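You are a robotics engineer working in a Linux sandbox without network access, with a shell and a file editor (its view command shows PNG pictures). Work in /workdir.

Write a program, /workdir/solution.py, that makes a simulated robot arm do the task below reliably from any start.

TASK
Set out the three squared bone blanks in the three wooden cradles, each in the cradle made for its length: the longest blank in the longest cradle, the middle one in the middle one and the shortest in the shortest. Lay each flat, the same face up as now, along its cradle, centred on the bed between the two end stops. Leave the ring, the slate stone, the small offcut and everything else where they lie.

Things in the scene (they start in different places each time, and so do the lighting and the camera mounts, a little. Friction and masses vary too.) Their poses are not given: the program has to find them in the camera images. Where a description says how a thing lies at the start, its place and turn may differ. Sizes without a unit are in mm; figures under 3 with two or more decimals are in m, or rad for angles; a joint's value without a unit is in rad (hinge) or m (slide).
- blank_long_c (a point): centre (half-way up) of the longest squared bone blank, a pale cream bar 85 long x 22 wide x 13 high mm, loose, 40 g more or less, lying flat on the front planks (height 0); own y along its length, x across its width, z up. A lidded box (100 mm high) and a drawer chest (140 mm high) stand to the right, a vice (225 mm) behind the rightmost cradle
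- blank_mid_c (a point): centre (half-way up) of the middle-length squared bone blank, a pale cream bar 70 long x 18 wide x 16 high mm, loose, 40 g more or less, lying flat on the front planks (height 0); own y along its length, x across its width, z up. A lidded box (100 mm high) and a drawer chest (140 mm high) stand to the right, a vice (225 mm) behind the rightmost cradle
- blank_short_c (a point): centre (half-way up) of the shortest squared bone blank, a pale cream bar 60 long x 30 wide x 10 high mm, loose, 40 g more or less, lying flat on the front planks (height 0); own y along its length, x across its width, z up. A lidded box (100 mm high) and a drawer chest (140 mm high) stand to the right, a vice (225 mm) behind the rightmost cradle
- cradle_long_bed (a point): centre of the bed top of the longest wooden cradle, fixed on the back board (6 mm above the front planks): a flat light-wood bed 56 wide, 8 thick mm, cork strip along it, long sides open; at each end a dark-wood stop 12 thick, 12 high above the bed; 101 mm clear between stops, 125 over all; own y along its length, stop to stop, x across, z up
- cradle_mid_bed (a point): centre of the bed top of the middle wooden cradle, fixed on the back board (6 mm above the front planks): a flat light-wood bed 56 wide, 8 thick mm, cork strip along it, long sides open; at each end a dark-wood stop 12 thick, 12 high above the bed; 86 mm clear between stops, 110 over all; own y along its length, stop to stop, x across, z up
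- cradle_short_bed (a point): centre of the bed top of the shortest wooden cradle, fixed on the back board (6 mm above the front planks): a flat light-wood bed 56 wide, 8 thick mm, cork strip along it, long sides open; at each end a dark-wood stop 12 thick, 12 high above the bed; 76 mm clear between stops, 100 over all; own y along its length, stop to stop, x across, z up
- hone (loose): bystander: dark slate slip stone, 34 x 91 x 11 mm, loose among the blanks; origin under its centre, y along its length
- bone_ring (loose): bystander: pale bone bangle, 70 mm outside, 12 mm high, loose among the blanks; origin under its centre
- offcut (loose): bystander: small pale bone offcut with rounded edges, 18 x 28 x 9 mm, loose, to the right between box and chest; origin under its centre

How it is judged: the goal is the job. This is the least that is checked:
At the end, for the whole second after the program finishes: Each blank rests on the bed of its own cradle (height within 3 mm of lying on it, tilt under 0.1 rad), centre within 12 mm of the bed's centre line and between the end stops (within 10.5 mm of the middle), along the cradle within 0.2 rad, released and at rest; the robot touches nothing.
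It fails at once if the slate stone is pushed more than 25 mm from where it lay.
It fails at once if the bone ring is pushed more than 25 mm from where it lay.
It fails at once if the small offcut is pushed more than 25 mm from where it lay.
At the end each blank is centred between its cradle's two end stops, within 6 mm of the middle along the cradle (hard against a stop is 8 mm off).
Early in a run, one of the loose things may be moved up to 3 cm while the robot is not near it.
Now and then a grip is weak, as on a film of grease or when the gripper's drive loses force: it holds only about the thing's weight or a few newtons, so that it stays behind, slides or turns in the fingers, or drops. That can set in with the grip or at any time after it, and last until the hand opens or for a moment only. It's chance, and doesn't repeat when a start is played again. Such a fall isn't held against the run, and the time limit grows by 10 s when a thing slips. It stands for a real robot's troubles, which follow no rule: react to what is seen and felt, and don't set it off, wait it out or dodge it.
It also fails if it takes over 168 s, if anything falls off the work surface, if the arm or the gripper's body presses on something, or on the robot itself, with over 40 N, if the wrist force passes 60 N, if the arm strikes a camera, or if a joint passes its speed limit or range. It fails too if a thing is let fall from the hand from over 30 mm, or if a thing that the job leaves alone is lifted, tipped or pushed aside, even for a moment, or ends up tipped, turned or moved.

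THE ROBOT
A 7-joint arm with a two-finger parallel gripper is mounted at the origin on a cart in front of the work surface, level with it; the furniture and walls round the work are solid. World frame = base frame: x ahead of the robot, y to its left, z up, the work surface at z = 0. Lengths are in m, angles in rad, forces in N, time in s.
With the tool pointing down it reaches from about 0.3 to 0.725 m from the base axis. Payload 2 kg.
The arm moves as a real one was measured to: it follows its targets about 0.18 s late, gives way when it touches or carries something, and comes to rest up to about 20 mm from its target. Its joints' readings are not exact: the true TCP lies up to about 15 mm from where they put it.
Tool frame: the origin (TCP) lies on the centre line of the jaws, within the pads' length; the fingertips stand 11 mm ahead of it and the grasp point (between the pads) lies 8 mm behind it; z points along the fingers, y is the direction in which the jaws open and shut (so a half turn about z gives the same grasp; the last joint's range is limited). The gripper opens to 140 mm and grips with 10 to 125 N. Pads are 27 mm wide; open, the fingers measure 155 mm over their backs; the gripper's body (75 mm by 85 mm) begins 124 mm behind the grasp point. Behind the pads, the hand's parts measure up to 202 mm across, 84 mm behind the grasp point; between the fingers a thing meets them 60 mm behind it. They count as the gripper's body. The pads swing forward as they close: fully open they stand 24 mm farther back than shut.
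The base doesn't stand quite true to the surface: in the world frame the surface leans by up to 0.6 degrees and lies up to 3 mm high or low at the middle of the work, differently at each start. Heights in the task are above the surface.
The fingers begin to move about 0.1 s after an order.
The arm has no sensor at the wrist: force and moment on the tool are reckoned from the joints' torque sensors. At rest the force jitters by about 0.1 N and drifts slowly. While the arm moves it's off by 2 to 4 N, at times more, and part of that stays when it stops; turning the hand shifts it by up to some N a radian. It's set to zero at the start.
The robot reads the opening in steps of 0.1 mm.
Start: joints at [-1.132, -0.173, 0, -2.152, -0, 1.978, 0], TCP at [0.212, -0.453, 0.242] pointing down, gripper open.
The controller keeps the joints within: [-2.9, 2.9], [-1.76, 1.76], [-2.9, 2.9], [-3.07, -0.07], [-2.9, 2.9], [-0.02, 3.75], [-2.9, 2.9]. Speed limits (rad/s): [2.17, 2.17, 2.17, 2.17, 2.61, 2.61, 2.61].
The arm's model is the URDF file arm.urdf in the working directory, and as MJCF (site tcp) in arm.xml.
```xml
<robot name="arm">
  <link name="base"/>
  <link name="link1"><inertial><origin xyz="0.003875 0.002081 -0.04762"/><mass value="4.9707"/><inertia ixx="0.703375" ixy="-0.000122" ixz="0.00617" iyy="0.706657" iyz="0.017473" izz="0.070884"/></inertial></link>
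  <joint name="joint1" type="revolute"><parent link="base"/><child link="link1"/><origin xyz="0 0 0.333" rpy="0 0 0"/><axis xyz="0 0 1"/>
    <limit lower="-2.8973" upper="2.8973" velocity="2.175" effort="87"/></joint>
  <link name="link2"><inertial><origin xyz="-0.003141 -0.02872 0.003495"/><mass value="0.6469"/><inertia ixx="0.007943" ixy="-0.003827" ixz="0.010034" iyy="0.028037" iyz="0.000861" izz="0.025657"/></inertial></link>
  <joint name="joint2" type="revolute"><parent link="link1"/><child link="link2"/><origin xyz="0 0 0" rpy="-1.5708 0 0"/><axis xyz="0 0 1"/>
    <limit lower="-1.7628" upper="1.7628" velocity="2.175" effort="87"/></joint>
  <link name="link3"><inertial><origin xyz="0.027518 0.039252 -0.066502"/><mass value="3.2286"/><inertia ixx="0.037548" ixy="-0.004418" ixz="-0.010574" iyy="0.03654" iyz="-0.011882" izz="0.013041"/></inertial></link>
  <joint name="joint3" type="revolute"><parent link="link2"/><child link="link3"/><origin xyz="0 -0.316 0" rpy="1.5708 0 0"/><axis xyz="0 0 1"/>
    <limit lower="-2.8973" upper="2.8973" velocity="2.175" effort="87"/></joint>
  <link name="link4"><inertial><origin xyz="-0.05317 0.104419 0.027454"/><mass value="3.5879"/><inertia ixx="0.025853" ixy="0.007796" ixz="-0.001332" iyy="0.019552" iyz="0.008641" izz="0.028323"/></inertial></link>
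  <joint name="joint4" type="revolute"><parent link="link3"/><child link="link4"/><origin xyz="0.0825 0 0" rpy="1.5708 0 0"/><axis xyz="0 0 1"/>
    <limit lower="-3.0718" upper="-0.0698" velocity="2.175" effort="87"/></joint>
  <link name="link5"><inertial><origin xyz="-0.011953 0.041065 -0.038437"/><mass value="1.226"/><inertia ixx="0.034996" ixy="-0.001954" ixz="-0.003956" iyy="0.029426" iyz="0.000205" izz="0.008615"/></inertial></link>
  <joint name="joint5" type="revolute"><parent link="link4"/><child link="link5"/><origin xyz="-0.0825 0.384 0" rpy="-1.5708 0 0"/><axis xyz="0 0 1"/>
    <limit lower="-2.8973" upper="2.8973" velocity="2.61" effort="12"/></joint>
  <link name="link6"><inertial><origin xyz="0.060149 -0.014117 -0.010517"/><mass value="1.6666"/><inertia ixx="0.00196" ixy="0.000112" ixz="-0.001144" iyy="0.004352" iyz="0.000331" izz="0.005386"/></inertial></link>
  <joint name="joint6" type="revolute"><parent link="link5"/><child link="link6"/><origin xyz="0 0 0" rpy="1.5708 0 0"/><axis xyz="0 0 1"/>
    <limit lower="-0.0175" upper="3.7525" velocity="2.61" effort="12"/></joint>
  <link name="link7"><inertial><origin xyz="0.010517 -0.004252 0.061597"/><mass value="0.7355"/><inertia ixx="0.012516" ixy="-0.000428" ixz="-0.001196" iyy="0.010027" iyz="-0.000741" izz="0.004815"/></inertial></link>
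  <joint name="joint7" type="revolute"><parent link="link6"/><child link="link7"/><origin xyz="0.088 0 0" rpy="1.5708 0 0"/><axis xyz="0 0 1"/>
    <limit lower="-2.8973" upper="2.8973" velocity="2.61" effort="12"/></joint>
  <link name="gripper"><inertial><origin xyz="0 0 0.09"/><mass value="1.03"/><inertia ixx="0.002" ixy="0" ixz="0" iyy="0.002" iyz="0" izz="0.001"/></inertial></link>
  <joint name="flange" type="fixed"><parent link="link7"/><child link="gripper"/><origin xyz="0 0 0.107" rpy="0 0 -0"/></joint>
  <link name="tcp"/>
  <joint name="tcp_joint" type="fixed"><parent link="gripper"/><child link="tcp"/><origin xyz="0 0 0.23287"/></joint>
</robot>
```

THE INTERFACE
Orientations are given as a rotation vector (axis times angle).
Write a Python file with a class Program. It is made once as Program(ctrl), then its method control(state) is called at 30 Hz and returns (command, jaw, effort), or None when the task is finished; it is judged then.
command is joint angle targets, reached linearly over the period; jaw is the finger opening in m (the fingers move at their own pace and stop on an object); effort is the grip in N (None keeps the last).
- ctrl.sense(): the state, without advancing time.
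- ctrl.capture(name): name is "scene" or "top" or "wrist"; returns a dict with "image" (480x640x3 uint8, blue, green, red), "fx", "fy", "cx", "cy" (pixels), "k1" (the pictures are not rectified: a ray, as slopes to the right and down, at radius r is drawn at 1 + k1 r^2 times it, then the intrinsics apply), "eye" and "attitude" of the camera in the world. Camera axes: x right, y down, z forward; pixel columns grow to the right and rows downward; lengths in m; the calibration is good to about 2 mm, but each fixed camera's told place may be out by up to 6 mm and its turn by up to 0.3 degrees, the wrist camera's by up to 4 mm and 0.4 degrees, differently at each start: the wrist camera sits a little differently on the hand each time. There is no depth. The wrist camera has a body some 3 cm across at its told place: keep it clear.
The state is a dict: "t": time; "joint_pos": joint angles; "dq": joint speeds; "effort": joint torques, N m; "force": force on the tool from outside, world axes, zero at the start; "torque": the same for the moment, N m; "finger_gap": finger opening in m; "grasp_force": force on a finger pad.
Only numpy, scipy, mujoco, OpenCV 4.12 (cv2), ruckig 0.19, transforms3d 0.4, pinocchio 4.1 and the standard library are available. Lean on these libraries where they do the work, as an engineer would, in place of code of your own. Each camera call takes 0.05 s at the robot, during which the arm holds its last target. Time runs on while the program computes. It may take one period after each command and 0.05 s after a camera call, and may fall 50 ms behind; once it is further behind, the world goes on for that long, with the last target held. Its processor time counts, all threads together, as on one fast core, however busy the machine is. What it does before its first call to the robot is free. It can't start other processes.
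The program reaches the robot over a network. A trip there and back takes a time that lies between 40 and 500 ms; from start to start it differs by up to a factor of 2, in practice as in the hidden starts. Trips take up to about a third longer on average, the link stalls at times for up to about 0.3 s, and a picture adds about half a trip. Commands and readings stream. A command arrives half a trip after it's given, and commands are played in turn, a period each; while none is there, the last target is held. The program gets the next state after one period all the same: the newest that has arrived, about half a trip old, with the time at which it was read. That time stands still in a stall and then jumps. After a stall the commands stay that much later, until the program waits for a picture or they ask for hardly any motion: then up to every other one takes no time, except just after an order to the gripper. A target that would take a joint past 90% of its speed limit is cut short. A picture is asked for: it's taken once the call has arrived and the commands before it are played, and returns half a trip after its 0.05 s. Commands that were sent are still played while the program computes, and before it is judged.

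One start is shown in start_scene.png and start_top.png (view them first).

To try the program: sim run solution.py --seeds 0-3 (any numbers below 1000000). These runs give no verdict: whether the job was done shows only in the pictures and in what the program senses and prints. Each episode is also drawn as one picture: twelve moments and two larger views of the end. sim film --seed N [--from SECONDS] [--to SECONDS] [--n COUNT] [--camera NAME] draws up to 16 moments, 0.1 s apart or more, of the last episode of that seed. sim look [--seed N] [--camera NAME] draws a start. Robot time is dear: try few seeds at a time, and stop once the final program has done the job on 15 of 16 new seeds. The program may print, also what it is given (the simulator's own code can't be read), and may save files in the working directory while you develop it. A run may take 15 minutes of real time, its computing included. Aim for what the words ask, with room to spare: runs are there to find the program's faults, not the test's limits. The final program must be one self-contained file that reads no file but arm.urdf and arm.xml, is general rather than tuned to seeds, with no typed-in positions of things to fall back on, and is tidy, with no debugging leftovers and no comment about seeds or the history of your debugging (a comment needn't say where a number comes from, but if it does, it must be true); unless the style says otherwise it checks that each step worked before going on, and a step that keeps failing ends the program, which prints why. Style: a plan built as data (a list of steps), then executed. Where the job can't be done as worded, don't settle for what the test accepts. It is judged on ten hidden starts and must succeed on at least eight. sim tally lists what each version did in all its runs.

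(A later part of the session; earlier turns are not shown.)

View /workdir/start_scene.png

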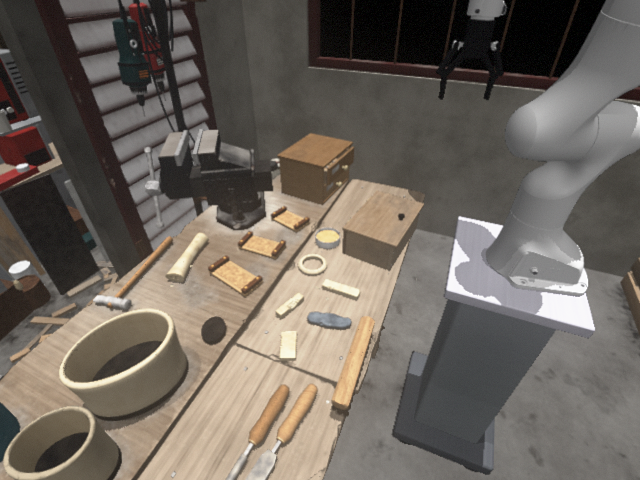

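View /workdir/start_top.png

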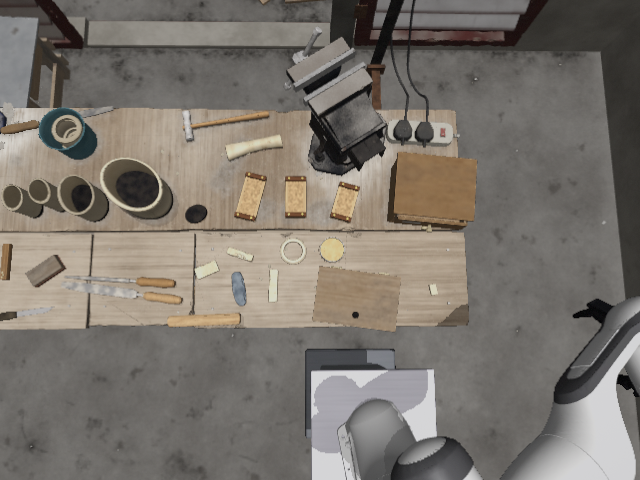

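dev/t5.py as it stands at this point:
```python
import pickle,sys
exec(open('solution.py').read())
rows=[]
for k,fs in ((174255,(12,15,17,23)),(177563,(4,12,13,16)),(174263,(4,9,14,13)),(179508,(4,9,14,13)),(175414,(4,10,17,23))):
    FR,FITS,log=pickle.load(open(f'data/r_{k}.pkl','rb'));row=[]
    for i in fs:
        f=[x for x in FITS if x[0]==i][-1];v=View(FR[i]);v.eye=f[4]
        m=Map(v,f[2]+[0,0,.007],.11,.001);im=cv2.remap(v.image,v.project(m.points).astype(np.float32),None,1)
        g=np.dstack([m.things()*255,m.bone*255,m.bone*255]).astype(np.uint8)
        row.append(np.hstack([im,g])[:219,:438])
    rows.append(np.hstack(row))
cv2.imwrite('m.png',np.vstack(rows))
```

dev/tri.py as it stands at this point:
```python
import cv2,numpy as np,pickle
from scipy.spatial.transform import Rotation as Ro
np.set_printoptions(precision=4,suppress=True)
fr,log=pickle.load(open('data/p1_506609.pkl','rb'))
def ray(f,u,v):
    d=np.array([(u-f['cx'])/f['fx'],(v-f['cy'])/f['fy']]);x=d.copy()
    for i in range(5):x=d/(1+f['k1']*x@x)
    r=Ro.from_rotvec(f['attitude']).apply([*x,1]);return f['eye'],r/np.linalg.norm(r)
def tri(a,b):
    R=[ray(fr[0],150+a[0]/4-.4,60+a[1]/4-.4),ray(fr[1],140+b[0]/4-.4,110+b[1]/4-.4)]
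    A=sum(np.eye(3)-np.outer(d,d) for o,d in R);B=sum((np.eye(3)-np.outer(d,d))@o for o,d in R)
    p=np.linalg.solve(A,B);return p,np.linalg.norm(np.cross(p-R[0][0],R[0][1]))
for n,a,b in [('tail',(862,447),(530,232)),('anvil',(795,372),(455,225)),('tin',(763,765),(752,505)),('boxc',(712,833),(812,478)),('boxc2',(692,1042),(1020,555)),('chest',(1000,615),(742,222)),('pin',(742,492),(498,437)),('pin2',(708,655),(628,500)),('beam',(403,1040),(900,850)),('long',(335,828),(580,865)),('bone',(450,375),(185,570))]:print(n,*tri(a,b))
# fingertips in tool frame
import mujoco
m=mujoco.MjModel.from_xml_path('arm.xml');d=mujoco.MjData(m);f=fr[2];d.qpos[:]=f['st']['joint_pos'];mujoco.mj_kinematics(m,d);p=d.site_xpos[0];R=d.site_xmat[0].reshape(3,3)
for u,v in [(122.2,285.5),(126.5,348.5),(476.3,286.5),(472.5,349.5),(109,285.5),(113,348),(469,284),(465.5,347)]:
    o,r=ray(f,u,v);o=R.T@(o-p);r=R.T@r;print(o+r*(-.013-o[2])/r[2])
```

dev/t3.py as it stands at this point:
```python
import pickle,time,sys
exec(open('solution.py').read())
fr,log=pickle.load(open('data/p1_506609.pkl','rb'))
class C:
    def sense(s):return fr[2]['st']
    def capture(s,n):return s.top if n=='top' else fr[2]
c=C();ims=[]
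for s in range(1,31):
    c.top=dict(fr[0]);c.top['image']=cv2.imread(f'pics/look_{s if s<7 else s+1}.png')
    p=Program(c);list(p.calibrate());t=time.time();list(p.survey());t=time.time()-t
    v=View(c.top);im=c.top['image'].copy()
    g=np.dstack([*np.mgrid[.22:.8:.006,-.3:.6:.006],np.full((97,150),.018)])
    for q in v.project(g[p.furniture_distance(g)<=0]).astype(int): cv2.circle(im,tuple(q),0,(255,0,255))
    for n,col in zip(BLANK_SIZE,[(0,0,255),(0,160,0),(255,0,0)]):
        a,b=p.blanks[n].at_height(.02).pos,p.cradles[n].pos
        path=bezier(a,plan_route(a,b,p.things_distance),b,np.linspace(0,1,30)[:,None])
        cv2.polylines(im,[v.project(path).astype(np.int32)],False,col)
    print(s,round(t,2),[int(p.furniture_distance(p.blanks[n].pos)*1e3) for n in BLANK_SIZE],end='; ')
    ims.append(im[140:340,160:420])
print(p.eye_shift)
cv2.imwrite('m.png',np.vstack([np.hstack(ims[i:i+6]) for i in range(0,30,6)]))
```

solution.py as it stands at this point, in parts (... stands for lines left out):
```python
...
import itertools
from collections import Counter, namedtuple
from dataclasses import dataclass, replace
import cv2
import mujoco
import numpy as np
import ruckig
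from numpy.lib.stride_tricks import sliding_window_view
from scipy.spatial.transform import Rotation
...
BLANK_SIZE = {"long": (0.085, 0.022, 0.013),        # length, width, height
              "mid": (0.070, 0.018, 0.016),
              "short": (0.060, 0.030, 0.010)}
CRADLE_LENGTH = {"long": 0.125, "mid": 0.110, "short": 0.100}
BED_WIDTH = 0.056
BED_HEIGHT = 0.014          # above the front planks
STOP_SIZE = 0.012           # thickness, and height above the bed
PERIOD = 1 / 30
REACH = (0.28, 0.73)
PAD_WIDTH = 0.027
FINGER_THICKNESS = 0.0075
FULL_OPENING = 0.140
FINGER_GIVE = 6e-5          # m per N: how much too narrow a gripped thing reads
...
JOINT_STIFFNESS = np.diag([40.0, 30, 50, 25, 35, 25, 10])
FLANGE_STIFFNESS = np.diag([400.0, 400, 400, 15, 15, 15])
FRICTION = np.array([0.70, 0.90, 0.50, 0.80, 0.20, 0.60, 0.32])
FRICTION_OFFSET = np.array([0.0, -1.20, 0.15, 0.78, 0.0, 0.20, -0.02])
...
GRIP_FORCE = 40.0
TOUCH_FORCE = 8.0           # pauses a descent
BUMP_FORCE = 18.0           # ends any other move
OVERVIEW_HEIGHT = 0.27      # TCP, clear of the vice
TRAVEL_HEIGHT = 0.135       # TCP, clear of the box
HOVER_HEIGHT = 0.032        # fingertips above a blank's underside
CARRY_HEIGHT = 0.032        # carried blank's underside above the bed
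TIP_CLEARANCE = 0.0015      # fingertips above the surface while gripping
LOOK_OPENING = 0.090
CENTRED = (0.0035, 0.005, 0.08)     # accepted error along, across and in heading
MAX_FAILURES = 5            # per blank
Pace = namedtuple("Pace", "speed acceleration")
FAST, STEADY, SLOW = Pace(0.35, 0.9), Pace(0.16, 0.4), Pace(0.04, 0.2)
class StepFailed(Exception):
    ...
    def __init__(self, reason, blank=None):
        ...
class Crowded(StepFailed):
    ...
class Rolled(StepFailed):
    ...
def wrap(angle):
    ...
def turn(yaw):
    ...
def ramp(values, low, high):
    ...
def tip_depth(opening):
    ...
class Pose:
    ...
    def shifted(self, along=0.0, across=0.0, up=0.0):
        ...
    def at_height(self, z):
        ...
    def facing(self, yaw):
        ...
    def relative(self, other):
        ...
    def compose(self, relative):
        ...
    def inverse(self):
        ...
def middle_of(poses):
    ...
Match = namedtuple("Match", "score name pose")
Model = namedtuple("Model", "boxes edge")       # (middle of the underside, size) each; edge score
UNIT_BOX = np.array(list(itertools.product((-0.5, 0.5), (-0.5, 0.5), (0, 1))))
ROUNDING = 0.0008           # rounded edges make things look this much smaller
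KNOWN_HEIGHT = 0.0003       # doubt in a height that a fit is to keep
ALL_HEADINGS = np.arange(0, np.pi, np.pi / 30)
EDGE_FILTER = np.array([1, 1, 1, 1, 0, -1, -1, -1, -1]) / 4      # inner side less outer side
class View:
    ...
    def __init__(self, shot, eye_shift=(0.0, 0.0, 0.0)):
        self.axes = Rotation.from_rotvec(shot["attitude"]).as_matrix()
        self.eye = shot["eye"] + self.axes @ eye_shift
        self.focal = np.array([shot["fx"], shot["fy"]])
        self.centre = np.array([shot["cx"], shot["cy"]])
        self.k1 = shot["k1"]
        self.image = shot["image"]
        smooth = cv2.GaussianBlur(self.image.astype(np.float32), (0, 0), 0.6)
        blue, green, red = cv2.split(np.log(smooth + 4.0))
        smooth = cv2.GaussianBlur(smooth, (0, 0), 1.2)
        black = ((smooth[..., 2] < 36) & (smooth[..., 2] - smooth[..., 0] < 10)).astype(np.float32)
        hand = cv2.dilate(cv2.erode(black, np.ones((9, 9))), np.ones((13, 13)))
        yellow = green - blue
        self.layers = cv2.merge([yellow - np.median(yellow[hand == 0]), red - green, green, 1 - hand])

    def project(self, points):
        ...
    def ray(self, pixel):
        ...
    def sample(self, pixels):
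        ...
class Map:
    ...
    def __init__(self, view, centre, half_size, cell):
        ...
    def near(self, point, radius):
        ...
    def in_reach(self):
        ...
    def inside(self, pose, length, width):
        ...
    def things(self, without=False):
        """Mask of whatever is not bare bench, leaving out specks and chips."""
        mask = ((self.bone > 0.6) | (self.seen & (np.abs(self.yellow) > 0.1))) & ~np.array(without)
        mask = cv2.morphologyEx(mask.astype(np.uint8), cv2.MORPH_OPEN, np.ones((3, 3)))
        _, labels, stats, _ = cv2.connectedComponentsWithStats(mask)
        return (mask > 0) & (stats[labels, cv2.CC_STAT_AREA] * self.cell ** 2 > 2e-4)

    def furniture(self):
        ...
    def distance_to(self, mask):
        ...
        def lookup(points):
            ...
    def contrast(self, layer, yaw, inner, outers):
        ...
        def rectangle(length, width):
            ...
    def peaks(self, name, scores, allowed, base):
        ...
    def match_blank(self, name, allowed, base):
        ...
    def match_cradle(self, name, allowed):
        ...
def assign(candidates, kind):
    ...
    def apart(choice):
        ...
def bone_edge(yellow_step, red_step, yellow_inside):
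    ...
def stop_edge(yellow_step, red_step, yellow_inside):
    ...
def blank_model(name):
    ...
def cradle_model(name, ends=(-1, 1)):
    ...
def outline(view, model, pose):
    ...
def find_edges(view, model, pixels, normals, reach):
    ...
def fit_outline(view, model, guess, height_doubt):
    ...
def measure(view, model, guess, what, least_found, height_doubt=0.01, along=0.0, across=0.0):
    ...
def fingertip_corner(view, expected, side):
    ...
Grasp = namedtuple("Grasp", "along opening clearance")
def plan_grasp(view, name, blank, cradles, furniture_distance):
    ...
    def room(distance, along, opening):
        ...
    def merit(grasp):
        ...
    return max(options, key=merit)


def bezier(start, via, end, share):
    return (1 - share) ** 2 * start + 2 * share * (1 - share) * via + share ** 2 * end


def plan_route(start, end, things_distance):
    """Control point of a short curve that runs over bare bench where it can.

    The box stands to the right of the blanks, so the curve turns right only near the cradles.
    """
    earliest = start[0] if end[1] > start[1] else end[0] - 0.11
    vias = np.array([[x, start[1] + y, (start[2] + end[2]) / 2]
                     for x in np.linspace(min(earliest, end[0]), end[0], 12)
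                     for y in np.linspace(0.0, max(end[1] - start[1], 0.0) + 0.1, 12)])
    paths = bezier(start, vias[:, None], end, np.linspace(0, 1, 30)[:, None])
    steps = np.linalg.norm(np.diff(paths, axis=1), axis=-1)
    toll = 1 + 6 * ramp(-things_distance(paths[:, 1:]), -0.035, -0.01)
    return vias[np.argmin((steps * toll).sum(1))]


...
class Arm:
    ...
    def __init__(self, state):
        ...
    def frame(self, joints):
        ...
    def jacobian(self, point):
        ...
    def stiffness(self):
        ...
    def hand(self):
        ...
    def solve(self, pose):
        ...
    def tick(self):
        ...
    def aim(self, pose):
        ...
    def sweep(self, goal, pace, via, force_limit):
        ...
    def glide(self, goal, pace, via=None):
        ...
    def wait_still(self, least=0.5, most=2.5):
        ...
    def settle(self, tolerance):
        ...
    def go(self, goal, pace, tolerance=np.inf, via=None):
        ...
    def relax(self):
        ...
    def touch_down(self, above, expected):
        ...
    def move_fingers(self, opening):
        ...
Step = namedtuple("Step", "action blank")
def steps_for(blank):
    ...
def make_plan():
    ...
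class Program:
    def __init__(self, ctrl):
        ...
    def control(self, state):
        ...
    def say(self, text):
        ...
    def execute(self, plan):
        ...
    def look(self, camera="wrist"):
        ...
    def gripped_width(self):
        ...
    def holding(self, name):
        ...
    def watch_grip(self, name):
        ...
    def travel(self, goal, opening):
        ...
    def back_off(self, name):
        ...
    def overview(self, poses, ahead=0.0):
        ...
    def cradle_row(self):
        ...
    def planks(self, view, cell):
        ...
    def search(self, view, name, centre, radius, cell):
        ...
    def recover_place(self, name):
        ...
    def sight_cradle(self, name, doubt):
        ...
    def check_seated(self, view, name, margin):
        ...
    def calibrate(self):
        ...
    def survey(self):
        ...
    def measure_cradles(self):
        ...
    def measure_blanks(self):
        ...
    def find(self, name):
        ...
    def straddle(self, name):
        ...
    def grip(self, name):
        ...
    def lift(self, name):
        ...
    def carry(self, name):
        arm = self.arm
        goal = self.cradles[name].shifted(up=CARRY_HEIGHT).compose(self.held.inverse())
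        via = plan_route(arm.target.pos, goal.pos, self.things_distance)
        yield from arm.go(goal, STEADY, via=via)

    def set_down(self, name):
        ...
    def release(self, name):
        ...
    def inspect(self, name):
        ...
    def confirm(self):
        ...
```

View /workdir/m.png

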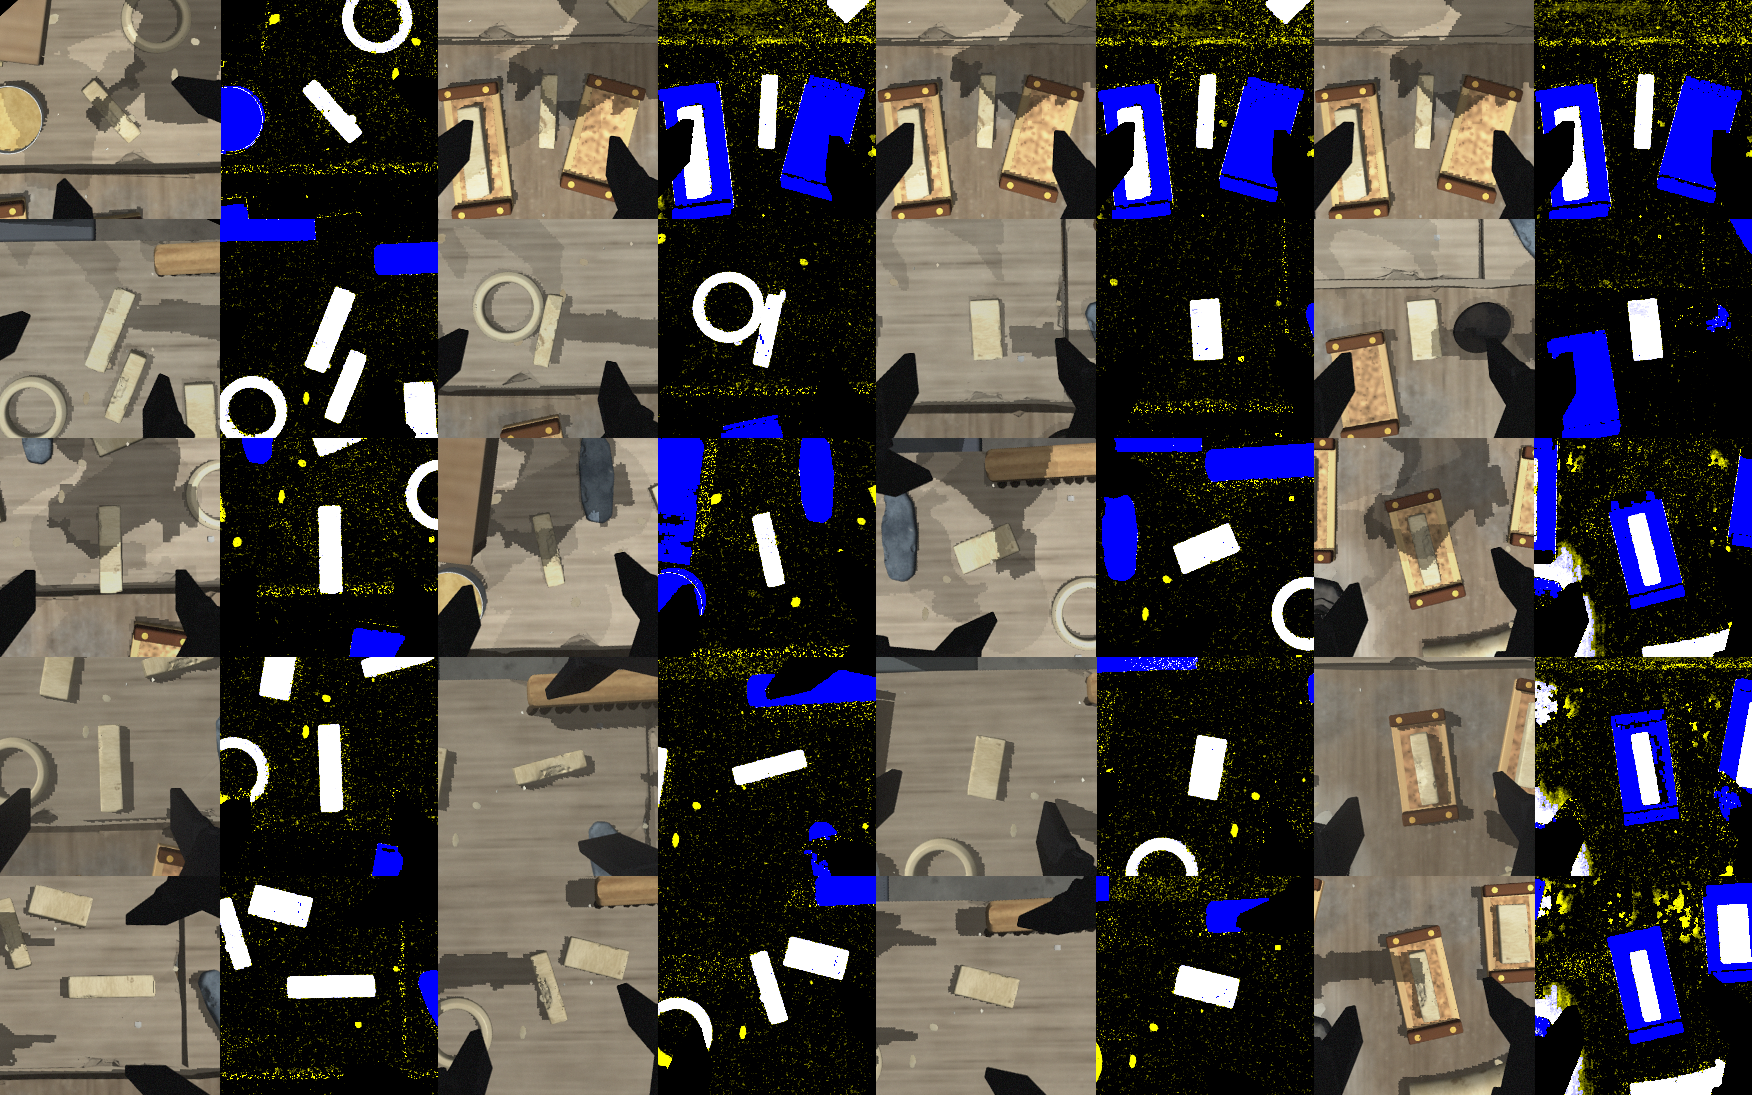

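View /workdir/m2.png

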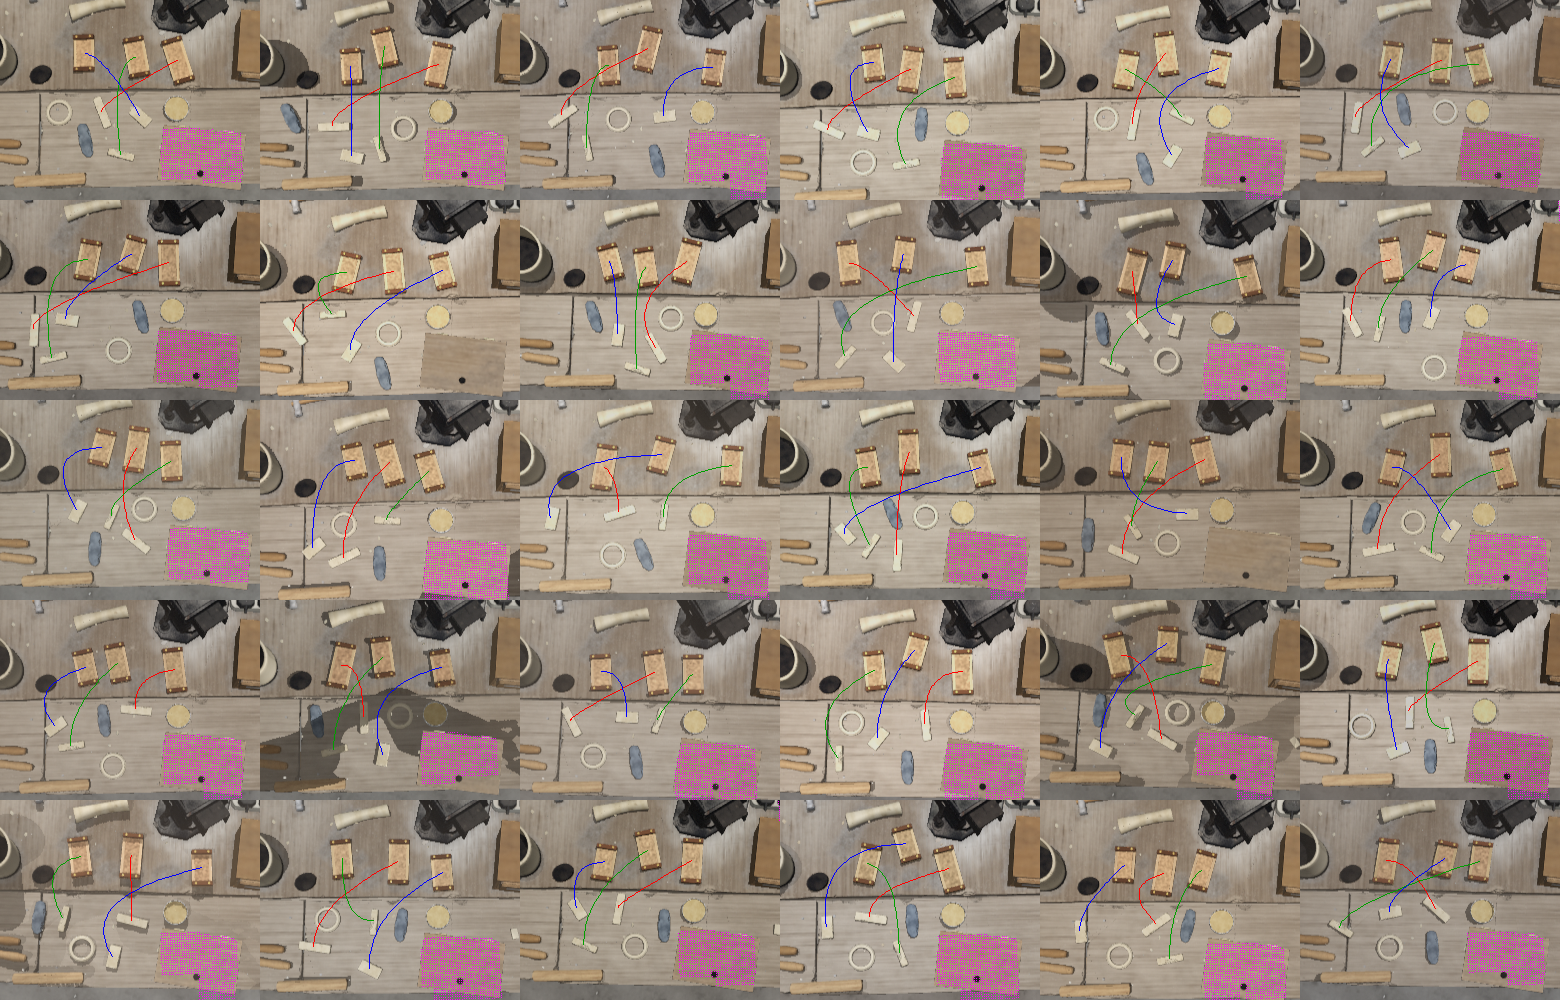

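```bash
cd /workdir; sed -i "s/^for n,a,b in \[/for n,a,b in [('disc',(230,638),(272,880)),('bowl',(95,520),(98,860)),/" dev/tri.py; python dev/tri.py | head -2; python - <<'E'
exec(open('dev/ed.py').read())
rep('''        black = ((smooth[..., 2] < 36) & (smooth[..., 2] - smooth[..., 0] < 10)).astype(np.float32)
        hand = cv2.dilate(cv2.erode(black, np.ones((9, 9))), np.ones((13, 13)))
''','''        black = ((smooth[..., 2] < np.percentile(smooth[::4, ::4, 2], 2) + 20)
                 & (np.abs(smooth[..., 2] - smooth[..., 0]) < 10)).astype(np.float32)
        hand = cv2.dilate(cv2.erode(black, np.ones((9, 9))), np.ones((13, 13)))
''')
rep('''        """Mask of whatever is not bare bench, leaving out specks and chips."""
        mask = ((self.bone > 0.6) | (self.seen & (np.abs(self.yellow) > 0.1))) & ~np.array(without)
''','''        """Mask of whatever is not seen to be bare bench, leaving out specks and chips."""
        mask = ((self.bone > 0.6) | (self.yellow > 0.1) | (self.yellow < -0.08) | ~self.seen) & ~np.array(without)
''')
between("def plan_route","    paths = bezier",'''def plan_route(start, end, cradles, things_distance):
    """Control point of a short curve that runs over bare bench where it can.

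    The box stands to the right of the blanks, so the curve turns right only near the cradles.
    """
    earliest = start[0] if end[1] > start[1] else end[0] - 0.11
    rightmost = min(start[1], max(cradle.pos[1] for cradle in cradles.values()))
    vias = np.array([[x, y, (start[2] + end[2]) / 2]
                     for x in np.linspace(min(earliest, end[0]), end[0], 12)
                     for y in np.linspace(rightmost, max(rightmost, end[1]) + 0.08, 12)])
''')
rep("goal.pos, self.things_distance","goal.pos, self.cradles, self.things_distance")
save()
E
sed -i 's/plan_route(a,b,/plan_route(a,b,p.cradles,/' dev/t3.py; python dev/t3.py >/dev/null; cp m.png m2.png; python dev/t5.py; python - <<'E'
import cv2,numpy as np
a=cv2.imread('/workdir/m.png')[438:];b=cv2.imread('/workdir/m2.png');b=np.pad(b,((0,0),(0,a.shape[1]-b.shape[1]),(0,0)));cv2.imwrite('/workdir/m.png',np.vstack([a,b]))
E
```

View /workdir/m.png

```text
disc [0.5657 0.4643 0.0018] 0.0037256829324101965
bowl [0.6183 0.5275 0.0674] 0.021410437170445426
```

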